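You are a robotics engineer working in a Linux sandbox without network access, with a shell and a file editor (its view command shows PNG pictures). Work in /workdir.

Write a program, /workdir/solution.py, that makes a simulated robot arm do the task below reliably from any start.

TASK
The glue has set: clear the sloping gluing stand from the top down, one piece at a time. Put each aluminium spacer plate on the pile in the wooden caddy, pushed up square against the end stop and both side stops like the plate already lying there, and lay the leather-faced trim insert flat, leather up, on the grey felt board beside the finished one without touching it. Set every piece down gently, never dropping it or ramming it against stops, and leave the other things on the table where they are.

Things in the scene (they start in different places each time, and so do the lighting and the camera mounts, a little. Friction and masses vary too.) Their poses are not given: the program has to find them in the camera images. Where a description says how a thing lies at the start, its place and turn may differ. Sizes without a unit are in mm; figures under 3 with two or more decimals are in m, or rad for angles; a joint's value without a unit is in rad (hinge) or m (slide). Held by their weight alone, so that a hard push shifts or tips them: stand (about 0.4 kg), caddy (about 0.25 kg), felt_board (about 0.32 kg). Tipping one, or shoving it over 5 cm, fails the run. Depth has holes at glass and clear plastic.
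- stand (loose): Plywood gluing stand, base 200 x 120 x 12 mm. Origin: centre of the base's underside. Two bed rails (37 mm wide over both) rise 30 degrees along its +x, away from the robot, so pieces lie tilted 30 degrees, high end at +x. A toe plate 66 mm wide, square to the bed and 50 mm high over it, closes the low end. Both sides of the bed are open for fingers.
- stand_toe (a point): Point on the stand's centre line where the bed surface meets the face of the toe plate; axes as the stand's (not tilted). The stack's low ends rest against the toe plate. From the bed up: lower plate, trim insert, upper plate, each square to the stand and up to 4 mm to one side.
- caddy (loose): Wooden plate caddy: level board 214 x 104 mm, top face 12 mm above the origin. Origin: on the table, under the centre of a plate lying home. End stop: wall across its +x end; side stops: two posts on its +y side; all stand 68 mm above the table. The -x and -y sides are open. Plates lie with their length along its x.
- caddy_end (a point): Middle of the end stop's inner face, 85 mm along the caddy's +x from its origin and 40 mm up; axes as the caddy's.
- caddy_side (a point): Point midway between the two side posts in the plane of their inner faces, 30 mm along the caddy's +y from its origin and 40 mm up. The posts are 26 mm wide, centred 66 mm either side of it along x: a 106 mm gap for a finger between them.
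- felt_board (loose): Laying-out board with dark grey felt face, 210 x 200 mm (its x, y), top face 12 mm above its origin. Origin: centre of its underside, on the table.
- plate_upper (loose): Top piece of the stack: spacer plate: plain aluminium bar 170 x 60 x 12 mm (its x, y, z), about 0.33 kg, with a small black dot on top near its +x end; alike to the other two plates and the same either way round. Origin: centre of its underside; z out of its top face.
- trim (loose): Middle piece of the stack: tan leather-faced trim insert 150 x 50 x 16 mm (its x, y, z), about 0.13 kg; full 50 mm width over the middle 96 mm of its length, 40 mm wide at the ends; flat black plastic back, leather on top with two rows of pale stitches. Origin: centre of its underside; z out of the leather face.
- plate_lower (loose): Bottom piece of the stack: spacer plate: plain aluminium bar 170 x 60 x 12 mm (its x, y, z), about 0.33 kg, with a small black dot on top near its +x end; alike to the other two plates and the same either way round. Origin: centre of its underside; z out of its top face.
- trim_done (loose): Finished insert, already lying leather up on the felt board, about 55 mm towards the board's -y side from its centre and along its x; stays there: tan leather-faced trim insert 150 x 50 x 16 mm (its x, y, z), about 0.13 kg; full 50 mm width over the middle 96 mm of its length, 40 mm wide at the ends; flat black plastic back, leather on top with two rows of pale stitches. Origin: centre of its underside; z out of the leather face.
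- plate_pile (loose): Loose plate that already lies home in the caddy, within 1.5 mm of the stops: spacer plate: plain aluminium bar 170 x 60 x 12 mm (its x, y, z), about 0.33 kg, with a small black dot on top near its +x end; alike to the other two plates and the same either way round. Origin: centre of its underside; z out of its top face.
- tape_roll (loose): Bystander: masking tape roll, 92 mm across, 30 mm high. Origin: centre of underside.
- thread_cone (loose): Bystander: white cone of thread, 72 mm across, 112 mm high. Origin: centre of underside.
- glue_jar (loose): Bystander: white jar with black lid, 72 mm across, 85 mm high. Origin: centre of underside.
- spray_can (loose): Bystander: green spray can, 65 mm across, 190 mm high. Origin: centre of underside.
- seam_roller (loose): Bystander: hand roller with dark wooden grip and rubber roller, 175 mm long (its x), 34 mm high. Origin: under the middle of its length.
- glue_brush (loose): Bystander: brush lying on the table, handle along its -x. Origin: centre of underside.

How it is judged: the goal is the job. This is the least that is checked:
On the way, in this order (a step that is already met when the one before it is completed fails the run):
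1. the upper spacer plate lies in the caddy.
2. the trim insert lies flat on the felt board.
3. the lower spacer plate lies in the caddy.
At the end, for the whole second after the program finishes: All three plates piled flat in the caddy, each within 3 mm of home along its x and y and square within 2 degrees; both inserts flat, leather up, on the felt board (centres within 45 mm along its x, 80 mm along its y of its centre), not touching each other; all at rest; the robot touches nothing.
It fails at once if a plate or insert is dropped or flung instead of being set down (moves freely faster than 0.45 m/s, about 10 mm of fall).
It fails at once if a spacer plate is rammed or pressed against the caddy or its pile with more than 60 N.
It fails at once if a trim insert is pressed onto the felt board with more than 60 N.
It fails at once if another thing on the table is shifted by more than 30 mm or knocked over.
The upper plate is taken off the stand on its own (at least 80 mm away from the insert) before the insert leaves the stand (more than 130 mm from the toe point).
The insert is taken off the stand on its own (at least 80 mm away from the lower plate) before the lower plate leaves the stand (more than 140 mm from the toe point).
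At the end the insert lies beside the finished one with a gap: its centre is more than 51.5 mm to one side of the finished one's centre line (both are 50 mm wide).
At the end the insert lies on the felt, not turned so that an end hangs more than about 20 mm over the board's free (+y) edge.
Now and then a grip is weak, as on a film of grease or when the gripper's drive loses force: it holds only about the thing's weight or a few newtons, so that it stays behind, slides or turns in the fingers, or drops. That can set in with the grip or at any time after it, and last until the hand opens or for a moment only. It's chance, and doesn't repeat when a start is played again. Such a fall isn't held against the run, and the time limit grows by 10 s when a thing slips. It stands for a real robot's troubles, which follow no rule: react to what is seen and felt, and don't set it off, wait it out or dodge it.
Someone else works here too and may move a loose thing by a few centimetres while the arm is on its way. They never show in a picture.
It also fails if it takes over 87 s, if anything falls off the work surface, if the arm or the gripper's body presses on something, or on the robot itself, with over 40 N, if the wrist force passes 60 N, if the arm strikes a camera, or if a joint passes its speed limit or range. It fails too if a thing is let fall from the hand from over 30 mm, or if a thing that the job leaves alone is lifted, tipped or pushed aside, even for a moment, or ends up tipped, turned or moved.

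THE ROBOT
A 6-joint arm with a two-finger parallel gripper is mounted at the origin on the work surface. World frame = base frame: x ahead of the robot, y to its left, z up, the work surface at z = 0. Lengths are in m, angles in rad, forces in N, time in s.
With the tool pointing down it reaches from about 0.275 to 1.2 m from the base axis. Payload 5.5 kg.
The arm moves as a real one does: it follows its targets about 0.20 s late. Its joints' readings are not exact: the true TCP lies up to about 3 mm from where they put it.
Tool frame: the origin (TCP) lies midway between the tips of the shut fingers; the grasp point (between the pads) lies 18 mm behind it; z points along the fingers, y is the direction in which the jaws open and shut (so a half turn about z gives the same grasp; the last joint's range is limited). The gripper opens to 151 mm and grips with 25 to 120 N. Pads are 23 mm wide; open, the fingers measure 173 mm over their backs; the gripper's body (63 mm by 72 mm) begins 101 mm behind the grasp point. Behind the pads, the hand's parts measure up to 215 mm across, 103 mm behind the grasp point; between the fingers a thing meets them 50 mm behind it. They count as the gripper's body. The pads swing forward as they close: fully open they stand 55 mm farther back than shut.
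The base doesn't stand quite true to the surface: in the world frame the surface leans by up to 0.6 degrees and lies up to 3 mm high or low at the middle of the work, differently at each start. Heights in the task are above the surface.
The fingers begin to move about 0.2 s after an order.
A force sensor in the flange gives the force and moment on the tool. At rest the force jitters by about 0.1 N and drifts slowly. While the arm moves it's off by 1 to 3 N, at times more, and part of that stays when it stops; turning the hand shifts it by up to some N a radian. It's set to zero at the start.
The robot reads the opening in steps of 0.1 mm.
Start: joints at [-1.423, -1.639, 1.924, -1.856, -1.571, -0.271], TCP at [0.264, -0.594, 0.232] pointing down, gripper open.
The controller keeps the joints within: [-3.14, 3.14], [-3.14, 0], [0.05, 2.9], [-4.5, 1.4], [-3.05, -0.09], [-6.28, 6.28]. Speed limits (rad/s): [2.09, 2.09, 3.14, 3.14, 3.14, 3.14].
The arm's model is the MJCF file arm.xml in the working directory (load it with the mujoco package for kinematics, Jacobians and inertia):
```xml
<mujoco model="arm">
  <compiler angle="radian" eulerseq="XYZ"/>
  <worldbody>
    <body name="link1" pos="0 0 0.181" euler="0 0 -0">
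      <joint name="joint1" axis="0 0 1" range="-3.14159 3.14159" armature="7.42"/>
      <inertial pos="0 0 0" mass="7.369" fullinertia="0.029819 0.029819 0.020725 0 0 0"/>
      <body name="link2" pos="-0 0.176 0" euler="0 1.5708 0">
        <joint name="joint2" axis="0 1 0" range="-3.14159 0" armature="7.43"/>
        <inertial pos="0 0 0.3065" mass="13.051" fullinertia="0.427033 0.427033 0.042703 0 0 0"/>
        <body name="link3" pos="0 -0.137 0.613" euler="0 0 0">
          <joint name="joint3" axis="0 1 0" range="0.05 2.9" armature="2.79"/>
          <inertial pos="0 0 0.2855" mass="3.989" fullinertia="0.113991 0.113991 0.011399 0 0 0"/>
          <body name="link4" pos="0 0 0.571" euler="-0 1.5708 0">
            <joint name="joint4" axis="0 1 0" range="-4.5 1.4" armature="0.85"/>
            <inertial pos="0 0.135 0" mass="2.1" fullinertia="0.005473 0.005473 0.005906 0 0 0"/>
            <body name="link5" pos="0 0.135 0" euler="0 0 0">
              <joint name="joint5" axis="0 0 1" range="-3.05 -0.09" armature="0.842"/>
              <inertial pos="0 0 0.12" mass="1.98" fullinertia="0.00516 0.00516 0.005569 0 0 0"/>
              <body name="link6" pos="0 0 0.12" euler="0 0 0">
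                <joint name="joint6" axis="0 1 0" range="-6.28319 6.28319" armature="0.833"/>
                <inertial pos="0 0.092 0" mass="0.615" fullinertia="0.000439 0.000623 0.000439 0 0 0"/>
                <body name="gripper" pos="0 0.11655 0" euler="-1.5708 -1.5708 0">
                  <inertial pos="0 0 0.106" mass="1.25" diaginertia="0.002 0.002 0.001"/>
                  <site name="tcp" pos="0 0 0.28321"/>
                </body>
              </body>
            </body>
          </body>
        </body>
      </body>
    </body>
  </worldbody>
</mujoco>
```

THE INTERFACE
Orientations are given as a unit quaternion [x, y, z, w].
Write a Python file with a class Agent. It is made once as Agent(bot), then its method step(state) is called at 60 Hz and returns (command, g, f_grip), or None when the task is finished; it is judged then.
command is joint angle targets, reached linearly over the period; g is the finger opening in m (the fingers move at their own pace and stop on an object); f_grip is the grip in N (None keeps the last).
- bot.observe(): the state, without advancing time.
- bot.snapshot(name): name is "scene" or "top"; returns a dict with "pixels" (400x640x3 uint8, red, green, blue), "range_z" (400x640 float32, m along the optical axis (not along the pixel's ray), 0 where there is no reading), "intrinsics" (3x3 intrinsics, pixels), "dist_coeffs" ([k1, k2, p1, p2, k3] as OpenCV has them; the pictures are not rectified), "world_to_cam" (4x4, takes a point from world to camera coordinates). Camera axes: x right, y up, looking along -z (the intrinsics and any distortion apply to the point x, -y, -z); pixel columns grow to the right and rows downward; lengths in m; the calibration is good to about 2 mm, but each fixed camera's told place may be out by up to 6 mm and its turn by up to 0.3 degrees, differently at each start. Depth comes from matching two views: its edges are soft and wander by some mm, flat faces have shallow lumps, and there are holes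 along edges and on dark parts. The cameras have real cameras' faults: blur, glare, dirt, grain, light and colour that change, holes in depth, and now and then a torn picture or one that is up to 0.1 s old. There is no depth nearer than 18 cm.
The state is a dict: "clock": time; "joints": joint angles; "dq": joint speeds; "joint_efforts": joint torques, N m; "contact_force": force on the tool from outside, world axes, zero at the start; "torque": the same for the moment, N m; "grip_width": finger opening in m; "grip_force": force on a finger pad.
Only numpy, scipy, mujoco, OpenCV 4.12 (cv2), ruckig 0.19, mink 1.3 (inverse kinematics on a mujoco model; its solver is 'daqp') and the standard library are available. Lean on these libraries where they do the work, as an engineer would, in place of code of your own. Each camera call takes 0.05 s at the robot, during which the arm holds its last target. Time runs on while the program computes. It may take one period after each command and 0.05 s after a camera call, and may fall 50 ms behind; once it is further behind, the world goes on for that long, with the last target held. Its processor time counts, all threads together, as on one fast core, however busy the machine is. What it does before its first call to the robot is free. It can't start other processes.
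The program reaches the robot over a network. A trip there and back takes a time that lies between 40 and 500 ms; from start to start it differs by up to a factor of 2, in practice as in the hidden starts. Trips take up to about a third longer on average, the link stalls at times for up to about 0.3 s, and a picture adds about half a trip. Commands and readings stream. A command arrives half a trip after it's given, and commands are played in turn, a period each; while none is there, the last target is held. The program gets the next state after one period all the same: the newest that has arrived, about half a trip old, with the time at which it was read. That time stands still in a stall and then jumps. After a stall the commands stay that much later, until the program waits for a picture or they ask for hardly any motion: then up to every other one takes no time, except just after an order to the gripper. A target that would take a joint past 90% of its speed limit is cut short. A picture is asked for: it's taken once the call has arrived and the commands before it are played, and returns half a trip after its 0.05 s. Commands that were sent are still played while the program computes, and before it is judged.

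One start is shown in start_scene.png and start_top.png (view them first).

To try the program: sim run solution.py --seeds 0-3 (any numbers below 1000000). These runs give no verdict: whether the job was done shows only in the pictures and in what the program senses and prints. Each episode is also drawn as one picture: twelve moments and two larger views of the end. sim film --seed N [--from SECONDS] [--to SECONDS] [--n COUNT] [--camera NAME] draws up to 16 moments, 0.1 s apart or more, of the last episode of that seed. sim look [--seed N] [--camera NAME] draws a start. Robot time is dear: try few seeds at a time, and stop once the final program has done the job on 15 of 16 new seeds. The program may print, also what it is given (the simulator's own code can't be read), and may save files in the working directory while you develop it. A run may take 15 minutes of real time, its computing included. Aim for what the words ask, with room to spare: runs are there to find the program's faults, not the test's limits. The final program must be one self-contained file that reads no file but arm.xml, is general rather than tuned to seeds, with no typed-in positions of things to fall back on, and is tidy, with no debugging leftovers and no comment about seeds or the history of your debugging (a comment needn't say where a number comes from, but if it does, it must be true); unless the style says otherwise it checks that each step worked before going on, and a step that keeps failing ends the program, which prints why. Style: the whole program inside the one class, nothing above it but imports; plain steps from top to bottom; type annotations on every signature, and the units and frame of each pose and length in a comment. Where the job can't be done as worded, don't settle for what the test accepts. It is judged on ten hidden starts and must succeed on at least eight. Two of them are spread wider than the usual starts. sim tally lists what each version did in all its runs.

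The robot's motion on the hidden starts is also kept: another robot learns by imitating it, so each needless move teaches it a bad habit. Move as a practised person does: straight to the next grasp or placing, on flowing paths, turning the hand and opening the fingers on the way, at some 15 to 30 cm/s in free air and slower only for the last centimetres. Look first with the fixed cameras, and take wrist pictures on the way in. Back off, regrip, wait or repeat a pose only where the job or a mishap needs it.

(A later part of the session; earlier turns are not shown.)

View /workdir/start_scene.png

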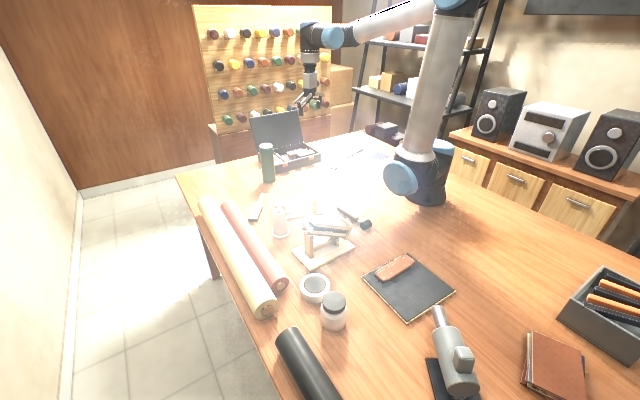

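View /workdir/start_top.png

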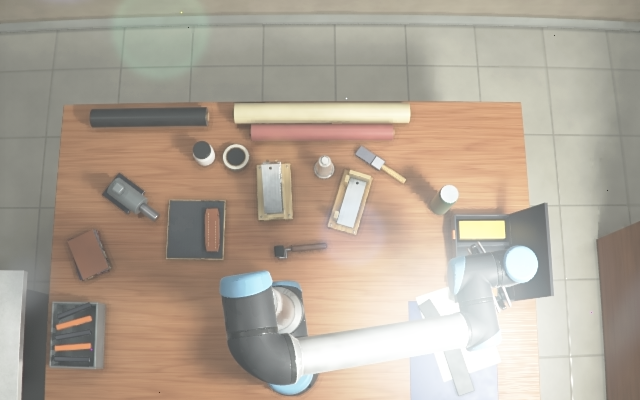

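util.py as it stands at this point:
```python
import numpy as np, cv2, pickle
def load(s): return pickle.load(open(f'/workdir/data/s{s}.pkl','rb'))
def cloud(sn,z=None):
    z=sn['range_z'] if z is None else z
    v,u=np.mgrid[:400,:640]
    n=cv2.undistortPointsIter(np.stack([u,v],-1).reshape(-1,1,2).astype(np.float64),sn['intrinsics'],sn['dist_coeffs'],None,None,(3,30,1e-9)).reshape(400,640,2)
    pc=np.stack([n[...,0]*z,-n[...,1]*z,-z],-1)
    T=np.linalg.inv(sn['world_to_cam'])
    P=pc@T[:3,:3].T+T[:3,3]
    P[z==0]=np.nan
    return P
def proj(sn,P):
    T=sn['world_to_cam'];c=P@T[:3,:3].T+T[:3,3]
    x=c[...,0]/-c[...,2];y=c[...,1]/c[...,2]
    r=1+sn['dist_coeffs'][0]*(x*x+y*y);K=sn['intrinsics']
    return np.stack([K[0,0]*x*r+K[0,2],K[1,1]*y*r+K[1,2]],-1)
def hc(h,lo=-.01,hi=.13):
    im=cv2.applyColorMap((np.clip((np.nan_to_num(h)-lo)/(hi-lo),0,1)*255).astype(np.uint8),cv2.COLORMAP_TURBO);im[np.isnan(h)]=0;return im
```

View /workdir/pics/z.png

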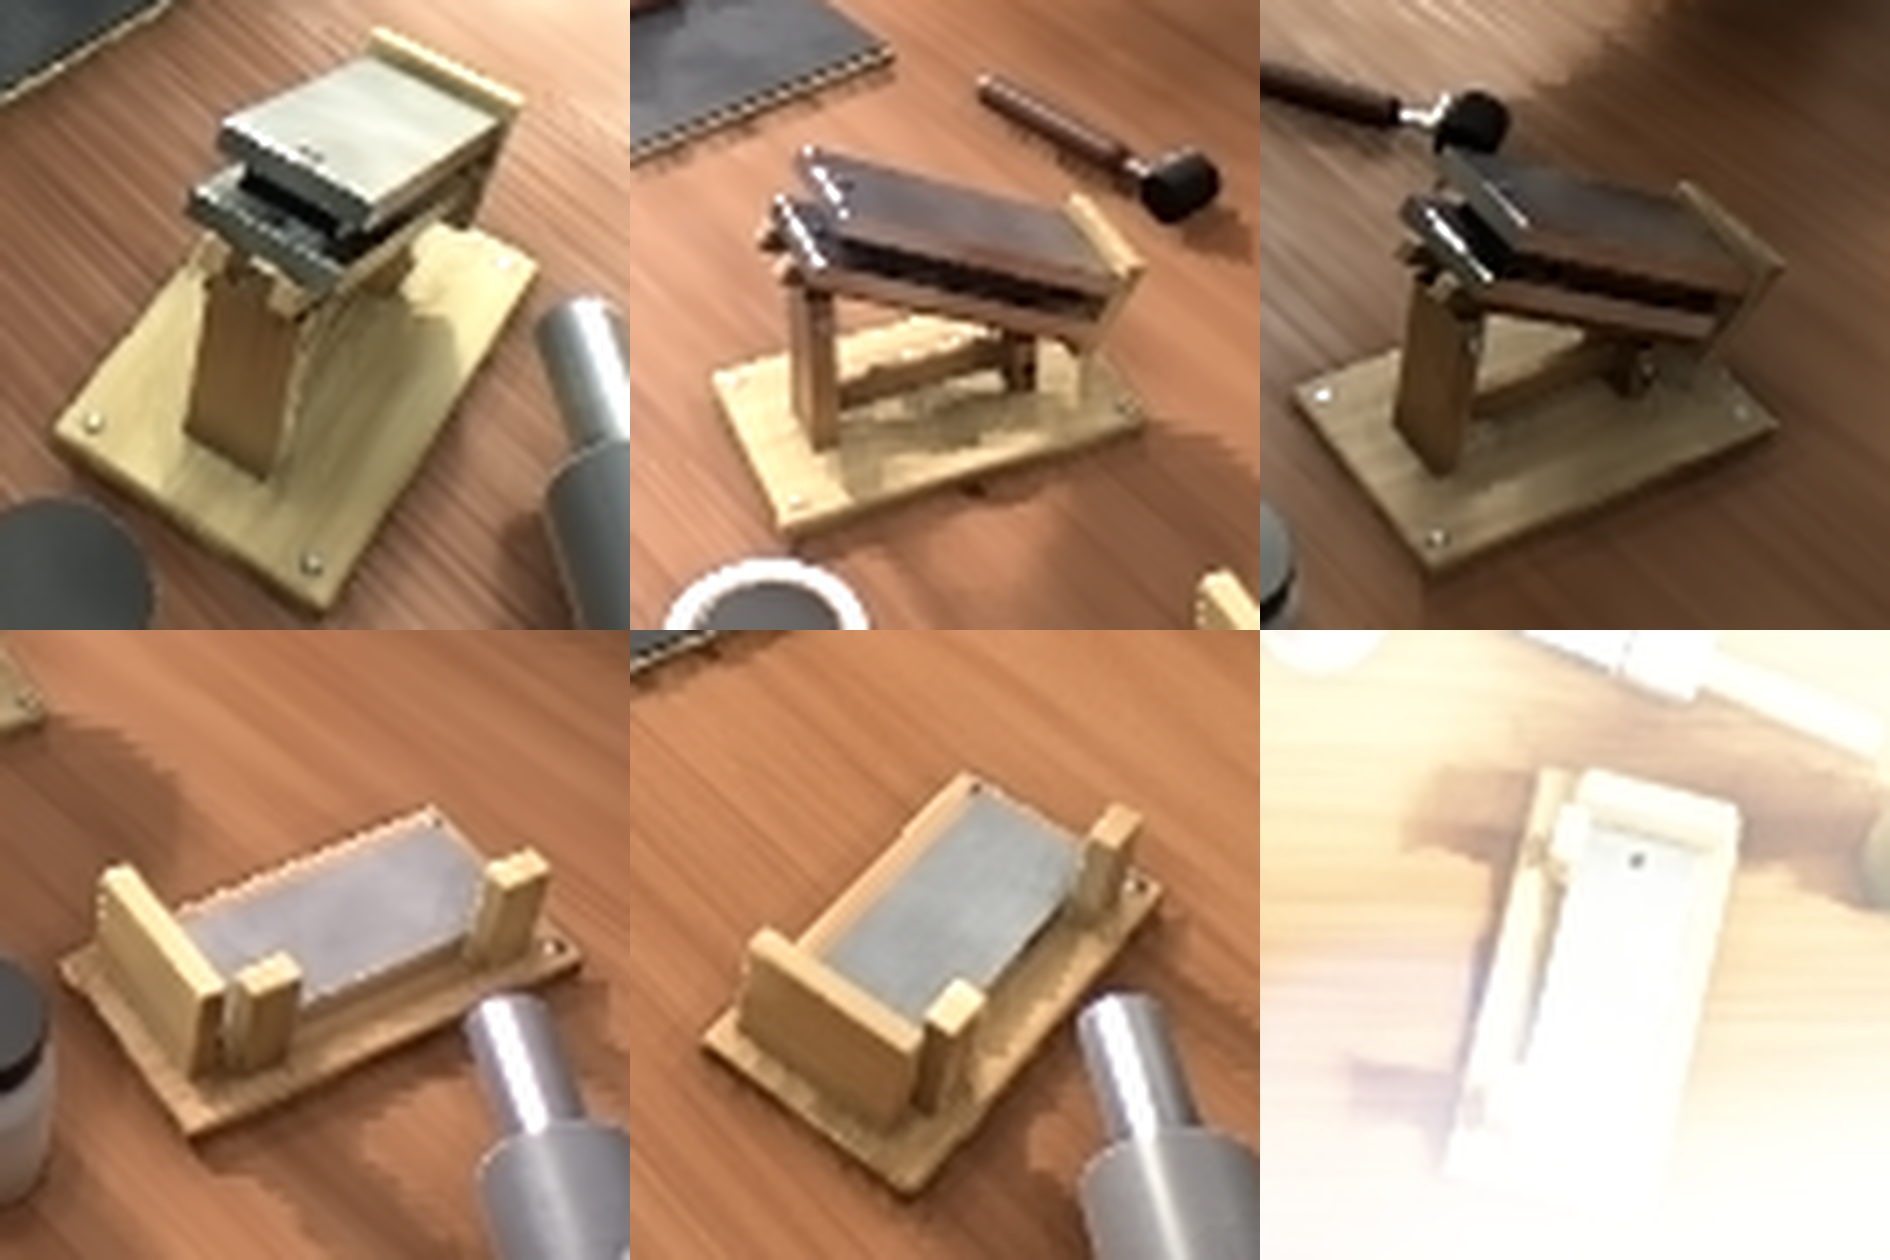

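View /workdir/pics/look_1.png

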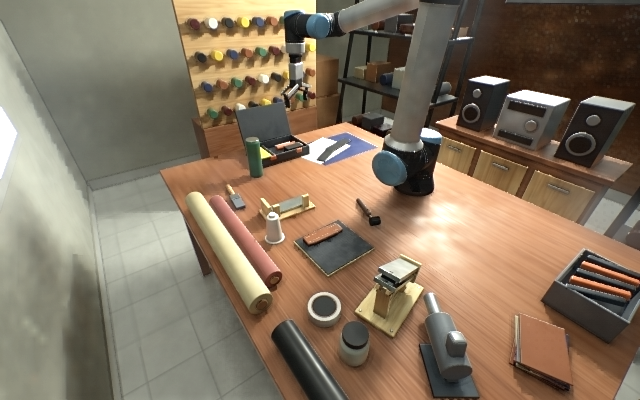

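```bash
cd /workdir; cat > v2.py <<'E'
from util import *
ims=[]
for s in range(16):
    d=load(s);row=[]
    o=[]
    for n in('top','scene'):
        P=cloud(d[n][0]).reshape(-1,3);P=P[np.isfinite(P[:,0])]
        m=(P[:,0]>.2)&(P[:,0]<.85)&(abs(P[:,1])<.6)
        Q=P[m];k=abs(Q[:,2])<.04
        A=np.c_[Q[:,0]-.5,Q[:,1],np.ones(len(Q))]
        for t in(.02,.012,.008):
            c=np.linalg.lstsq(A[k],Q[k,2],rcond=None)[0];r=Q[:,2]-A@c;k=abs(r)<t*(1.5 if n=='top' else 1)
        o.append((c*1000).round(1))
        H=np.full((130,240),np.nan);i=((.85-Q[:,0])/.005).astype(int).clip(0,129);j=((.6-Q[:,1])/.005).astype(int).clip(0,239)
        od=np.argsort(r);H[i[od],j[od]]=r[od]
        row.append(hc(H,-.01,.19))
        a,b=[x['pixels'].astype(float) for x in d[n][:2]]
        o.append(round(np.abs(a-b).mean(),1)); o.append(round(np.nanstd(np.clip((cloud(d[n][0])-cloud(d[n][1]))[150:250,250:400,2],-.03,.03))*1000,1))
    print(s,o)
    ims.append(np.hstack(row))
cv2.imwrite('pics/z.png',cv2.resize(np.vstack([np.hstack(ims[i*2:i*2+2]) for i in range(6)]),None,fx=2,fy=2,interpolation=0))
E
python v2.py
```

View /workdir/pics/z.png

```text
0 [array([7.5, 6.2, 7.9]), np.float64(11.5), np.float64(11.1), array([-3.5,  5.5,  4.6]), np.float64(9.5), np.float64(4.8)]
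1 [array([-1.4,  4.4, 16.8]), np.float64(0.5), np.float64(11.2), array([-5. ,  2.5, -2.5]), np.float64(1.8), np.float64(4.4)]
2 [array([ 5.9,  3.9, 12. ]), np.float64(6.3), np.float64(11.7), array([ 2.5,  9.4, -6.4]), np.float64(0.9), np.float64(4.8)]
3 [array([11.1,  0.2, -2.8]), np.float64(41.9), np.float64(11.4), array([14.3,  0. , -1.2]), np.float64(4.1), np.float64(4.5)]
4 [array([-0.5, -5. ,  5.2]), np.float64(12.9), np.float64(11.4), array([-7.7, -2.8,  9.6]), np.float64(3.4), np.float64(4.5)]
5 [array([ 3.7, 10.1, 17.8]), np.float64(28.0), np.float64(11.5), array([-2. ,  7. ,  7.4]), np.float64(12.5), np.float64(4.5)]
6 [array([-1.2, -1.6, -0.2]), np.float64(8.0), np.float64(11.5), array([-3.9,  2.3,  7.6]), np.float64(4.5), np.float64(4.5)]
7 [array([16.1,  4.8, 10.6]), np.float64(3.3), np.float64(11.1), array([1.9, 6.4, 5.6]), np.float64(0.4), np.float64(4.3)]
8 [array([-3.7,  0.3, -7.3]), np.float64(2.2), np.float64(11.2), array([-3.7, -5.4,  1.4]), np.float64(0.1), np.float64(4.4)]
9 [array([-5.9, -2.4, -7.8]), np.float64(11.3), np.float64(11.5), array([-5.4, -1.5, -3.5]), np.float64(2.2), np.float64(4.5)]
10 [array([-3.6,  9.9,  8.5]), np.float64(1.6), np.float64(11.5), array([-3.9,  3.6,  4. ]), np.float64(1.6), np.float64(4.4)]
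11 [array([ -1.9,  -5.5, -13. ]), np.float64(6.8), np.float64(12.0), array([ 1.5, -5.8, -8.4]), np.float64(0.1), np.float64(4.6)]
12 [array([ 9. , -0.3, -6.1]), np.float64(22.4), np.float64(11.3), array([10. , -8.8,  3.7]), np.float64(1.6), np.float64(4.7)]
13 [array([-0.2,  0.9,  7.9]), np.float64(8.2), np.float64(11.5), array([-1.6, -1.2,  6.5]), np.float64(2.3), np.float64(4.5)]
14 [array([ 7. , -8.8, 11.3]), np.float64(19.1), np.float64(11.1), array([ 6.9, -2.5, -4.8]), np.float64(14.4), np.float64(4.6)]
15 [array([5.2, 5.9, 7.5]), np.float64(32.3), np.float64(11.8), array([ 4.1,  8.7, -9.4]), np.float64(1.5), np.float64(4.5)]
```

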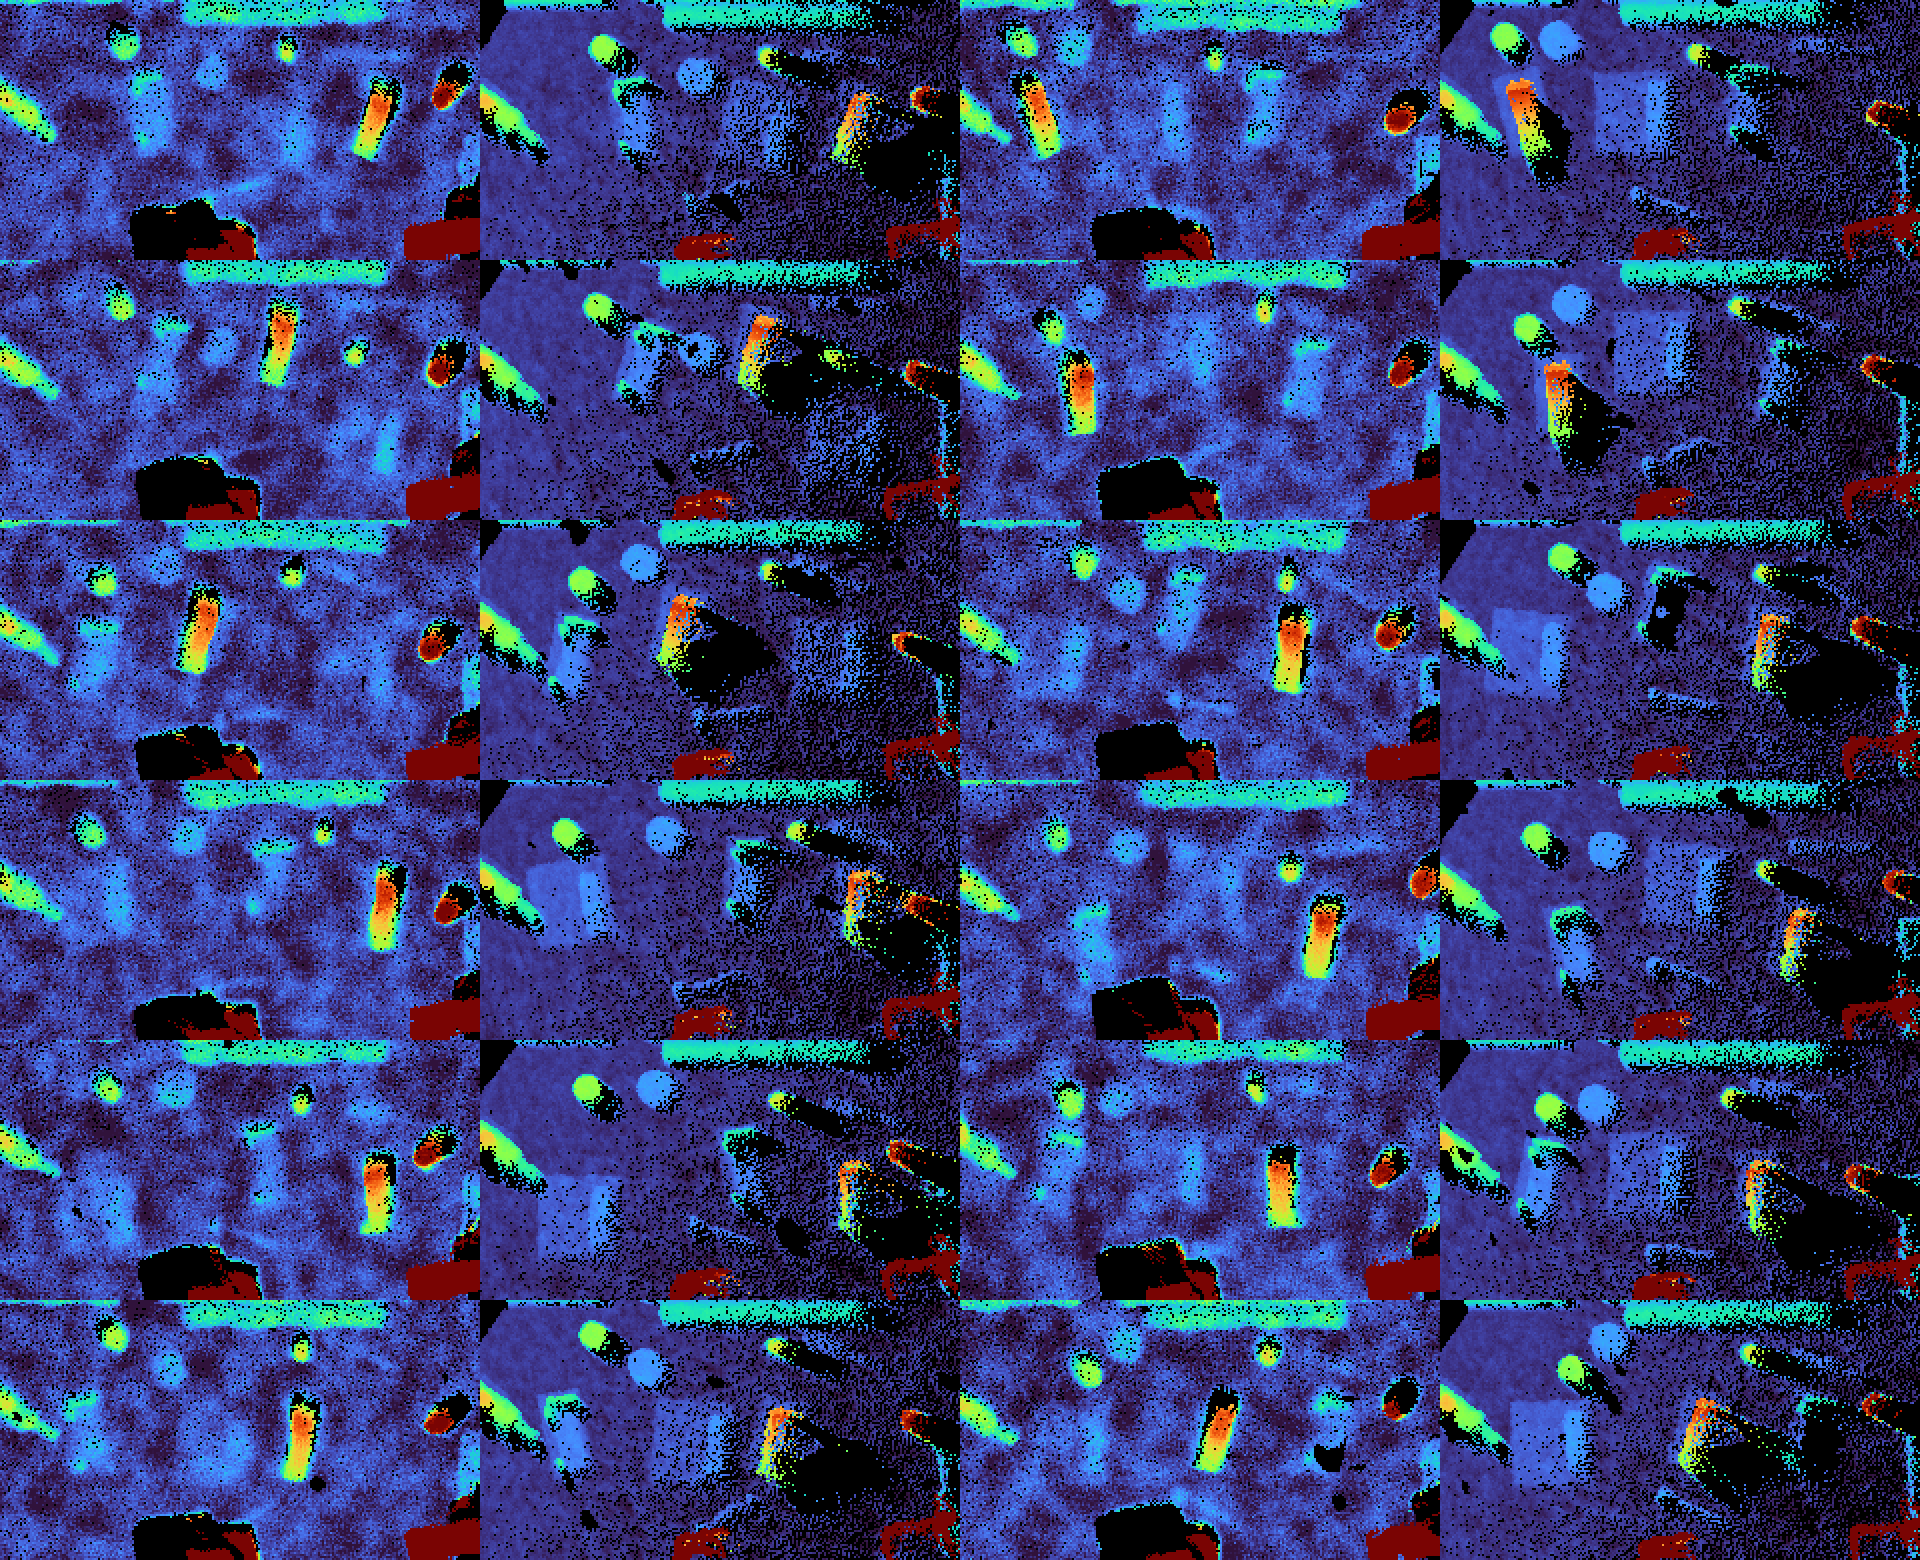

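```bash
cd /workdir; cat > per.py <<'E'
import numpy as np, cv2, mujoco
from scipy.spatial.transform import Rotation
from types import SimpleNamespace as NS
cv2.setNumThreads(1)
class Per:
    SLOPE=np.radians(30)
    def __init__(self,g=None):
        G=dict(tx=-.070,tz=.055,cbx=0.,cby=0.,wall=.012,ww=.08,wy=0.,post=.012,toe=.008,legx=.06,legt=.018,legw=.037,legh=.11)
        G.update(g or {});self.G=G=NS(**G)
        f,box=self.frame,self.box
        self.BED=f(G.tx,0,G.tz,pitch=-self.SLOPE)
        o=[(.075,-.02),(.075,.02),(.048,.025),(-.048,.025),(-.075,.02),(-.075,-.02),(-.048,-.025),(.048,-.025)]
        plate=[box(.17,.06,.012,f())];trim=[self.prism(o,.016,f())]
        self.shape={k:self.join(v) for k,v in {
         'stand':[box(.2,.12,.012,f()),box(G.toe,.066,.06,self.BED@f(-G.toe/2,0,-.01)),box(G.legt,G.legw,G.legh-.012,f(G.legx,0,.012))],
         'caddy':[box(.214,.104,.012,f(G.cbx,G.cby)),box(G.wall,G.ww,.056,f(.085+G.wall/2,G.wy,.012)),box(.026,G.post,.056,f(.066,.03+G.post/2,.012)),box(.026,G.post,.056,f(-.066,.03+G.post/2,.012))],
         'felt':[box(.21,.2,.012,f())],'upper':plate,'lower':plate,'pile':plate,'trim':trim,'done':trim}.items()}
        self.pose={}
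        self.fix={'top':np.eye(4),'scene':np.eye(4)}
        self.rays={}
    @staticmethod
    def frame(x=0.,y=0.,z=0.,yaw=0.,pitch=0.,roll=0.):
        T=np.eye(4);T[:3,:3]=Rotation.from_euler('ZYX',[yaw,pitch,roll]).as_matrix();T[:3,3]=x,y,z;return T
    @staticmethod
    def apply(T,p): return p@T[:3,:3].T+T[:3,3]
    def box(self,l,w,h,T): return self.prism([(l/2,-w/2),(l/2,w/2),(-l/2,w/2),(-l/2,-w/2)],h,T)
    def prism(self,outline,h,T):
        lo=np.c_[outline,np.zeros(len(outline))];hi=lo+[0,0,h];nx=np.roll(lo,-1,0)
        edges=[*zip(lo,nx),*zip(hi,nx+[0,0,h])]+(list(zip(lo,hi)) if h>.03 else [])
        segs=[]
        for a,b in edges:
            p=np.linspace(a,b,max(1,round(np.linalg.norm(b-a)/.022))+1);segs+=list(zip(p[:-1],p[1:]))
        n=np.cross(nx-lo,[0,0,1]);n/=np.linalg.norm(n,axis=1)[:,None]
        pl=np.vstack([np.c_[n,-(n*lo).sum(1)],[0,0,1,-h],[0,0,-1,0]])
        return self.apply(T,np.array(segs)),np.resize(pl,(10,4))@np.linalg.inv(T)
    def join(self,pr): return NS(edges=np.concatenate([p[0] for p in pr]),planes=np.array([p[1] for p in pr]))
    def view(self,name,sn):
        v=NS(name=name,rgb=sn['pixels'].astype(np.float32),depth=sn['range_z'],K=sn['intrinsics'],dist=sn['dist_coeffs'],told=np.diag([1.,-1,-1,1])@sn['world_to_cam'])
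        return v
    def cam(self,v): return v.told@self.fix[v.name]
    def project(self,v,p):
        c=self.apply(self.cam(v),p);x=c[...,:2]/c[...,2:];r=(x*x).sum(-1,keepdims=True)
        return x*(1+v.dist[0]*r+v.dist[1]*r*r)*v.K[0,0]+v.K[:2,2]
    def cloud(self,v):
        if v.name not in self.rays:
            uv=np.mgrid[:400,:640][::-1].reshape(2,-1).T.astype(np.float32)
            self.rays[v.name]=np.c_[cv2.undistortPoints(uv[:,None],v.K,v.dist)[:,0],np.ones(len(uv),np.float32)]
        z=v.depth.ravel();k=z>0
        return self.apply(np.linalg.inv(self.cam(v)),self.rays[v.name][k]*z[k,None])
    def visible(self,v,p,poses):
        eye=np.linalg.inv(self.cam(v))[:3,3];d=eye-p;d/=np.linalg.norm(d,axis=1)[:,None]
        pl=np.concatenate([self.shape[n].planes@np.linalg.inv(T) for n,T in poses.items()])
        gap=pl[...,:3]@p.T+pl[...,3:]+.0004;rate=pl[...,:3]@d.T+1e-12
        t=-gap/rate
        return ~(np.where(rate<0,t,0).max(1).clip(0)<np.where(rate>0,t,9).min(1)).any(0)
    STEP=.5
    def profiles(self,v,names,poses,reach):
        seg=np.concatenate([self.apply(poses[n],self.shape[n].edges) for n in names])
        own=np.concatenate([[n]*len(self.shape[n].edges) for n in names])
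        uv=self.project(v,seg);t=uv[:,1]-uv[:,0];L=np.linalg.norm(t,axis=1)
        k=self.visible(v,seg.mean(1),poses)&(L>1.5)
        seg,own,uv,t,L=seg[k],own[k],uv[k],t[k],L[k]
        n=t[:,::-1]*[1,-1]/L[:,None]
        m=int(reach/self.STEP);off=np.arange(-m-1,m+2)*self.STEP
        at=(uv[:,None,None,0]+np.linspace(.1,.9,5)[:,None,None]*t[:,None,None]+off[:,None]*n[:,None,None]).astype(np.float32)
        c=cv2.remap(v.rgb,at.reshape(len(seg),-1,2),None,cv2.INTER_CUBIC,borderMode=cv2.BORDER_REPLICATE).reshape(len(seg),5,-1,3).mean(1)
        g=np.linalg.norm(c[:,2:]-c[:,:-2],axis=2)
        floor=1.5*np.median(g)+2
        r=g/np.hypot(cv2.dilate(g,np.ones((1,7),np.uint8)),floor)
        return NS(v=v,mid=seg.mean(1),own=own,n=n,r=r*r,g=g,m=m,w=np.minimum(L/6,1))
    def jac(self,p,dofs):
        v=p.v;u=self.project(v,p.mid)
        grad=np.stack([((self.project(v,p.mid+e)-u)*p.n).sum(1) for e in np.eye(3)*1e-4],1)*1e4
        cols=[]
        for names,T,ax,_ in dofs:
            mv=T[:3,ax] if ax<3 else np.cross(T[:3,ax-3],p.mid-T[:3,3])
            cols.append((grad*mv).sum(1)*(True if v.name in names else np.isin(p.own,names)))
        return np.stack(cols,1)
    def shift(self,poses,dofs,x):
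        for (names,T,ax,_),a in zip(dofs,x):
            D=np.eye(4)
            if ax<3: D[ax,3]=a
            else: D[:3,:3]=cv2.Rodrigues(np.eye(3)[ax-3]*a)[0]
            M=T@D@np.linalg.inv(T)
            for n in names:
                if n in self.fix: self.fix[n]=self.fix[n]@M
                elif n in poses: poses[n]=M@poses[n]
    def search(self,views,names,poses,dofs,grids,reach):
        X=np.stack(np.meshgrid(*grids,indexing='ij'),-1).reshape(-1,len(grids)).astype(np.float32)
        tot=0;W=0
        for v in views:
            p=self.profiles(v,names,poses,reach)
            r=p.r-p.r.mean(1,keepdims=True);r[:,[0,-1]]=0;r=(r*p.w[:,None]).astype(np.float32)
            i=(X@(self.jac(p,dofs).T/self.STEP).astype(np.float32)+(p.m+.5)).clip(0,2*p.m).astype(np.int32)
            tot=tot+r.ravel()[i+np.arange(len(r),dtype=np.int32)*r.shape[1]].sum(1);W+=p.w.sum()
        b=np.argmax(tot);self.shift(poses,dofs,X[b]);return tot[b]/W
    def refine(self,views,names,poses,dofs,widths=(1.5,1.,.8),dbg=None):
        sig=np.array([d[3] for d in dofs]);tot=np.zeros(len(dofs))
        for s in widths:
            ps=[self.profiles(v,names,poses,5) for v in views]
            J=np.vstack([self.jac(p,dofs) for p in ps]);r=np.vstack([p.r for p in ps]);g=np.vstack([p.g for p in ps]);w0=np.concatenate([p.w for p in ps])
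            off=(np.arange(r.shape[1])-ps[0].m)*self.STEP
            a,b,c=g[:,:-2],g[:,1:-1],g[:,2:];peak=r[:,1:-1]*((b>=a)&(b>c))
            at=off[1:-1]+self.STEP*((c-a)/(2*(2*b-a-c).clip(1e-6))).clip(-.5,.5)
            x=np.zeros(len(dofs))
            for _ in range(4):
                w=peak*np.exp(-.5*((at-(J@x)[:,None])/s)**2)
                w=w/(w.sum(1,keepdims=True)+.3)*w0[:,None]/.6**2
                H=J.T@(J*w.sum(1)[:,None])+np.diag(sig**-2.)
                x=np.linalg.solve(H,J.T@(w*at).sum(1)-tot/sig**2)
            self.shift(poses,dofs,x);tot+=x
        self.last=NS(tot=tot,H=H,ps=ps,w=w.sum(1),res=(w*at).sum(1)/(w.sum(1)+1e-9)-J@x)
        return np.sqrt(np.diag(np.linalg.inv(H)))
    def group(self,name,T):
        f=self.frame
        if name=='stand': return {'stand':T,'lower':T@self.BED@f(.085),'trim':T@self.BED@f(.075,0,.012),'upper':T@self.BED@f(.085,0,.028)}
        if name=='caddy': return {'caddy':T,'pile':T@f(-.0007,-.0007,.012)}
        return {'felt':T,'done':T@f(0,-.055,.012)}
    CELL=.005;X0,Y0,NX,NY=.15,-.7,150,280
    def heights(self,v):
        p=self.cloud(v);ij=((p[:,:2]-[self.X0,self.Y0])/self.CELL+.5).astype(int)
        k=(ij>0).all(1)&(ij<[self.NX,self.NY]).all(1)&(p[:,2]>-.06)&(p[:,2]<.3);p,ij=p[k],ij[k]
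        A=np.c_[p[::7,:2],np.ones(len(p[::7]))];z=p[::7,2];c=np.array([0,0,np.median(z)])
        for t in(.025,.015,.012):
            k=abs(z-A@c)<t;c=np.linalg.lstsq(A[k],z[k],rcond=None)[0]
        i=ij[:,0]*self.NY+ij[:,1];n=self.NX*self.NY
        s=np.bincount(i,p[:,2]-p[:,:2]@c[:2]-c[2],n).reshape(self.NX,-1);w=np.bincount(i,None,n).reshape(self.NX,-1).astype(float)
        return (cv2.GaussianBlur(s,(0,0),1.)/(cv2.GaussianBlur(w,(0,0),1.)+1e-3)).astype(np.float32)
    def template(self,name,yaw):
        g=(np.mgrid[-28:29,-28:29].reshape(2,-1).T)*self.CELL;p=np.c_[g,np.zeros(len(g))]
        loc=self.apply(self.frame(yaw=-yaw),p)
        if name=='felt':
            t=-1.*((abs(loc[:,0])<.105)&(abs(loc[:,1])<.1)&~((abs(loc[:,0])<.075)&(abs(loc[:,1]+.055)<.025)));m=(abs(loc[:,:2])<.122).all(1)
        else:
            pl=np.concatenate([self.shape[n].planes@np.linalg.inv(T) for n,T in self.group(name,np.eye(4)).items()])
            gap=pl[...,:3]@loc.T+pl[...,3:];rate=pl[...,2:3]+1e-9;t=-gap/rate
            top=np.where(rate>0,t,9).min(1);t=np.where(top>np.where(rate<0,t,-9).max(1),top,0).max(0).clip(0);m=(abs(loc[:,:2])<[.125,.07]).all(1)
        return cv2.GaussianBlur(t.reshape(57,57).astype(np.float32),(0,0),1.5),m.reshape(57,57).astype(np.float32)
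    YAWS=np.radians(np.arange(-42,43,7))
    def candidates(self,name,img,n=4):
        S=[]
        for y in self.YAWS:
            t,m=self.templates[name,y];N=m.sum();t=(t-(t*m).sum()/N)*m
            F=lambda a,k:cv2.filter2D(a,-1,k,borderType=cv2.BORDER_CONSTANT)
            var=(F(img*img,m)-F(img,m)**2/N).clip(0);tt=(t*t).sum()
            S.append(2*F(img,t)/(var+tt))
        S=np.array(S);best=S.max(0);out=[]
        for _ in range(n):
            i,j=np.unravel_index(best.argmax(),best.shape)
            out.append((best[i,j],self.frame(self.X0+i*self.CELL,self.Y0+j*self.CELL,0,self.YAWS[S[:,i,j].argmax()])))
            cv2.circle(best,(int(j),int(i)),7,-1,-1)
        return out
    def flat(self,names,T,s=(.02,.02,.1)): return [(names,T,a,x) for a,x in zip((0,1,5),s)]
    def prep(self): self.templates={(n,y):self.template(n,y) for n in('stand','caddy','felt') for y in self.YAWS}
    def survey(self,top,scene):
        H=self.heights(top);g=np.stack([*np.mgrid[:self.NX,:self.NY]*self.CELL+np.array([self.X0,self.Y0])[:,None,None],np.full((self.NX,self.NY),.012)],-1)
        red=np.log(cv2.remap(top.rgb[...,0],self.project(top,g).astype(np.float32),None,cv2.INTER_LINEAR)+10)*1.3
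        self.info={};lin=np.linspace;self.groups={}
        for name,img in(('stand',H),('caddy',H),('felt',red)):
            res=[]
            for s,T in self.candidates(name,img):
                P=self.group(name,T);e=self.search([top],list(P),P,self.flat(list(P),T),[lin(-.021,.021,15),lin(-.015,.015,13),lin(-.12,.12,9)],12)
                res.append((s+2*e,s,e,P))
            res.sort(key=lambda r:-r[0]);self.info[name]=[(round(float(r[1]),2),round(float(r[2]),2)) for r in res[:2]]
            P=res[0][3];self.refine([top],list(P),P,self.flat(list(P),P[name]),(1.2,));self.pose.update(P);self.groups[name]=list(P)
        P=self.pose;names=list(P)
        C=np.linalg.inv(self.cam(scene));E=np.linalg.inv(self.cam(top))
        d=[(['scene'],C,a,0) for a in(0,1)]
        self.info['sc']=round(self.search([scene],names,P,d,[lin(-.03,.03,31)]*2,12),2)
        sh=self.fix['scene'].copy()
        self.adjust([top,scene],[],(1.5,1.2,1,.8))
    def adjust(self,views,extra,widths):
        P=self.pose;names=list(P)
        d=[]
        for v in views:
            C=np.linalg.inv(v.told);d+=[([v.name],C,a,.003 if a<3 else .0025) for a in range(6)]
        for n,g in self.groups.items(): d+=self.flat(g,P[n])
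        d+=[([n],P[n],1,.0025) for n in('upper','trim','lower')]+self.flat(['done'],P['done'],(.005,.005,.04))
        mid=self.frame(.5,0,0);d+=[(names,mid,2,.002),(names,mid,3,.005),(names,mid,4,.005)]
        return self.refine(views,names,P,d+extra,widths)
    def draw(self,v,names=None,k=6,r=45,c=None):
        names=names or list(self.pose)
        c=self.project(v,(self.pose[names[0]][:3,3]+[0,0,.04]) if c is None else c).astype(int)-r
        im=cv2.warpAffine(v.rgb[...,::-1],np.array([[k,0,-c[0]*k],[0,k,-c[1]*k]],float),(2*r*k,2*r*k),flags=cv2.INTER_CUBIC).clip(0,255).astype(np.uint8)
        for n in self.pose:
            s=self.apply(self.pose[n],self.shape[n].edges);s=s[self.visible(v,s.mean(1),self.pose)]
            for a,b in ((self.project(v,s)-c)*k*16).astype(int): cv2.line(im,tuple(map(int,a)),tuple(map(int,b)),(255,0,255) if n in('stand','caddy','felt') else (0,200,0),1,cv2.LINE_AA,4)
        return im
E
cat > t1.py <<'E'
from util import *;from per import Per
import time,sys
ims=[];p0=Per();p0.prep()
for s in range(16):
    d=load(s);p=Per();p.templates=p0.templates;p.rays=p0.rays
    vs=[p.view(n,d[n][1]) for n in('top','scene')];t=time.time();p.survey(*vs)
    print(s,round(time.time()-t,2),p.info,[np.r_[p.pose[n][:2,3],np.arctan2(p.pose[n][1,0],p.pose[n][0,0])].round(2).tolist() for n in p.groups])
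    if s in(1,4,10,11): ims.append(np.hstack([p.draw(v,[n],5,45) for n in('stand','caddy') for v in vs]))
cv2.imwrite('pics/z.png',np.vstack(ims))
E
export OPENBLAS_NUM_THREADS=1; python t1.py
```

View /workdir/pics/z.png

```text
0 0.69 {'stand': [(0.98, 0.37), (0.73, 0.29)], 'caddy': [(0.86, 0.33), (0.66, 0.1)], 'felt': [(0.53, 0.3), (0.62, 0.12)], 'sc': np.float64(0.19)} [[0.54, -0.34, -0.29], [0.56, 0.22, 0.13], [0.53, -0.11, -0.25]]
1 0.71 {'stand': [(0.96, 0.34), (0.76, 0.29)], 'caddy': [(0.87, 0.39), (0.62, 0.19)], 'felt': [(0.84, 0.32), (0.64, 0.26)], 'sc': np.float64(0.21)} [[0.56, 0.39, 0.27], [0.57, -0.17, -0.05], [0.55, 0.11, 0.02]]
2 0.72 {'stand': [(0.96, 0.32), (0.76, 0.3)], 'caddy': [(0.84, 0.29), (0.65, 0.14)], 'felt': [(0.77, 0.27), (0.51, 0.21)], 'sc': np.float64(0.15)} [[0.64, -0.11, -0.26], [0.6, 0.18, -0.26], [0.39, -0.33, -0.18]]
3 0.62 {'stand': [(0.97, 0.32), (0.78, 0.2)], 'caddy': [(0.88, 0.26), (0.63, 0.13)], 'felt': [(0.83, 0.31), (0.53, 0.21)], 'sc': np.float64(0.25)} [[0.51, 0.29, 0.05], [0.55, -0.27, -0.2], [0.61, 0.05, -0.0]]
4 0.47 {'stand': [(0.96, 0.36), (0.73, 0.33)], 'caddy': [(0.88, 0.25), (0.55, 0.14)], 'felt': [(0.77, 0.34), (0.47, 0.15)], 'sc': np.float64(0.21)} [[0.57, 0.09, -0.26], [0.5, 0.37, -0.2], [0.49, -0.29, -0.02]]
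5 0.46 {'stand': [(0.96, 0.4), (0.76, 0.27)], 'caddy': [(0.91, 0.32), (0.7, 0.17)], 'felt': [(0.81, 0.25), (0.56, 0.13)], 'sc': np.float64(0.18)} [[0.52, -0.23, -0.13], [0.62, 0.04, -0.27], [0.5, 0.38, -0.13]]
6 0.47 {'stand': [(0.96, 0.35), (0.82, 0.27)], 'caddy': [(0.78, 0.26), (0.75, 0.14)], 'felt': [(0.85, 0.32), (0.54, 0.25)], 'sc': np.float64(0.27)} [[0.54, -0.37, -0.07], [0.59, -0.08, -0.1], [0.53, 0.36, 0.18]]
7 0.48 {'stand': [(0.97, 0.38), (0.78, 0.3)], 'caddy': [(0.8, 0.35), (0.63, 0.19)], 'felt': [(0.79, 0.38), (0.61, 0.13)], 'sc': np.float64(0.25)} [[0.46, -0.31, -0.17], [0.43, 0.26, 0.19], [0.59, -0.02, -0.11]]
8 0.6 {'stand': [(0.97, 0.36), (0.7, 0.33)], 'caddy': [(0.74, 0.27), (0.67, 0.19)], 'felt': [(0.85, 0.33), (0.48, 0.23)], 'sc': np.float64(0.26)} [[0.46, -0.34, 0.0], [0.52, -0.07, 0.2], [0.4, 0.35, -0.03]]
9 0.62 {'stand': [(0.97, 0.32), (0.74, 0.22)], 'caddy': [(0.84, 0.2), (0.68, 0.19)], 'felt': [(0.85, 0.24), (0.52, 0.17)], 'sc': np.float64(0.19)} [[0.48, -0.21, 0.03], [0.51, 0.34, -0.21], [0.52, 0.07, -0.02]]
10 0.52 {'stand': [(0.96, 0.42), (0.74, 0.4)], 'caddy': [(0.84, 0.33), (0.72, 0.1)], 'felt': [(0.75, 0.29), (0.46, 0.17)], 'sc': np.float64(0.19)} [[0.5, -0.16, -0.22], [0.51, 0.38, 0.2], [0.49, 0.06, -0.08]]
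11 0.52 {'stand': [(0.97, 0.35), (0.7, 0.29)], 'caddy': [(0.86, 0.26), (0.7, 0.11)], 'felt': [(0.76, 0.28), (0.49, 0.17)], 'sc': np.float64(0.26)} [[0.52, -0.05, -0.28], [0.5, -0.32, -0.23], [0.48, 0.32, 0.01]]
12 0.51 {'stand': [(0.73, 0.32), (0.95, 0.18)], 'caddy': [(0.55, 0.33), (0.77, 0.18)], 'felt': [(0.87, 0.41), (0.52, 0.27)], 'sc': np.float64(0.22)} [[0.43, -0.37, 0.07], [0.45, 0.18, 0.19], [0.47, -0.03, 0.19]]
13 0.53 {'stand': [(0.95, 0.32), (0.77, 0.24)], 'caddy': [(0.88, 0.29), (0.74, 0.1)], 'felt': [(0.82, 0.31), (0.53, 0.11)], 'sc': np.float64(0.19)} [[0.56, -0.32, -0.15], [0.52, 0.23, -0.3], [0.57, 0.0, 0.17]]
14 0.63 {'stand': [(0.96, 0.41), (0.75, 0.43)], 'caddy': [(0.79, 0.32), (0.63, 0.23)], 'felt': [(0.9, 0.35), (0.52, 0.22)], 'sc': np.float64(0.2)} [[0.55, 0.19, 0.22], [0.55, -0.36, 0.13], [0.48, -0.07, -0.22]]
15 0.61 {'stand': [(0.96, 0.35), (0.77, 0.28)], 'caddy': [(0.92, 0.31), (0.72, 0.21)], 'felt': [(0.91, 0.32), (0.52, 0.2)], 'sc': np.float64(0.19)} [[0.46, 0.26, -0.15], [0.47, -0.27, -0.26], [0.6, -0.07, -0.14]]
```

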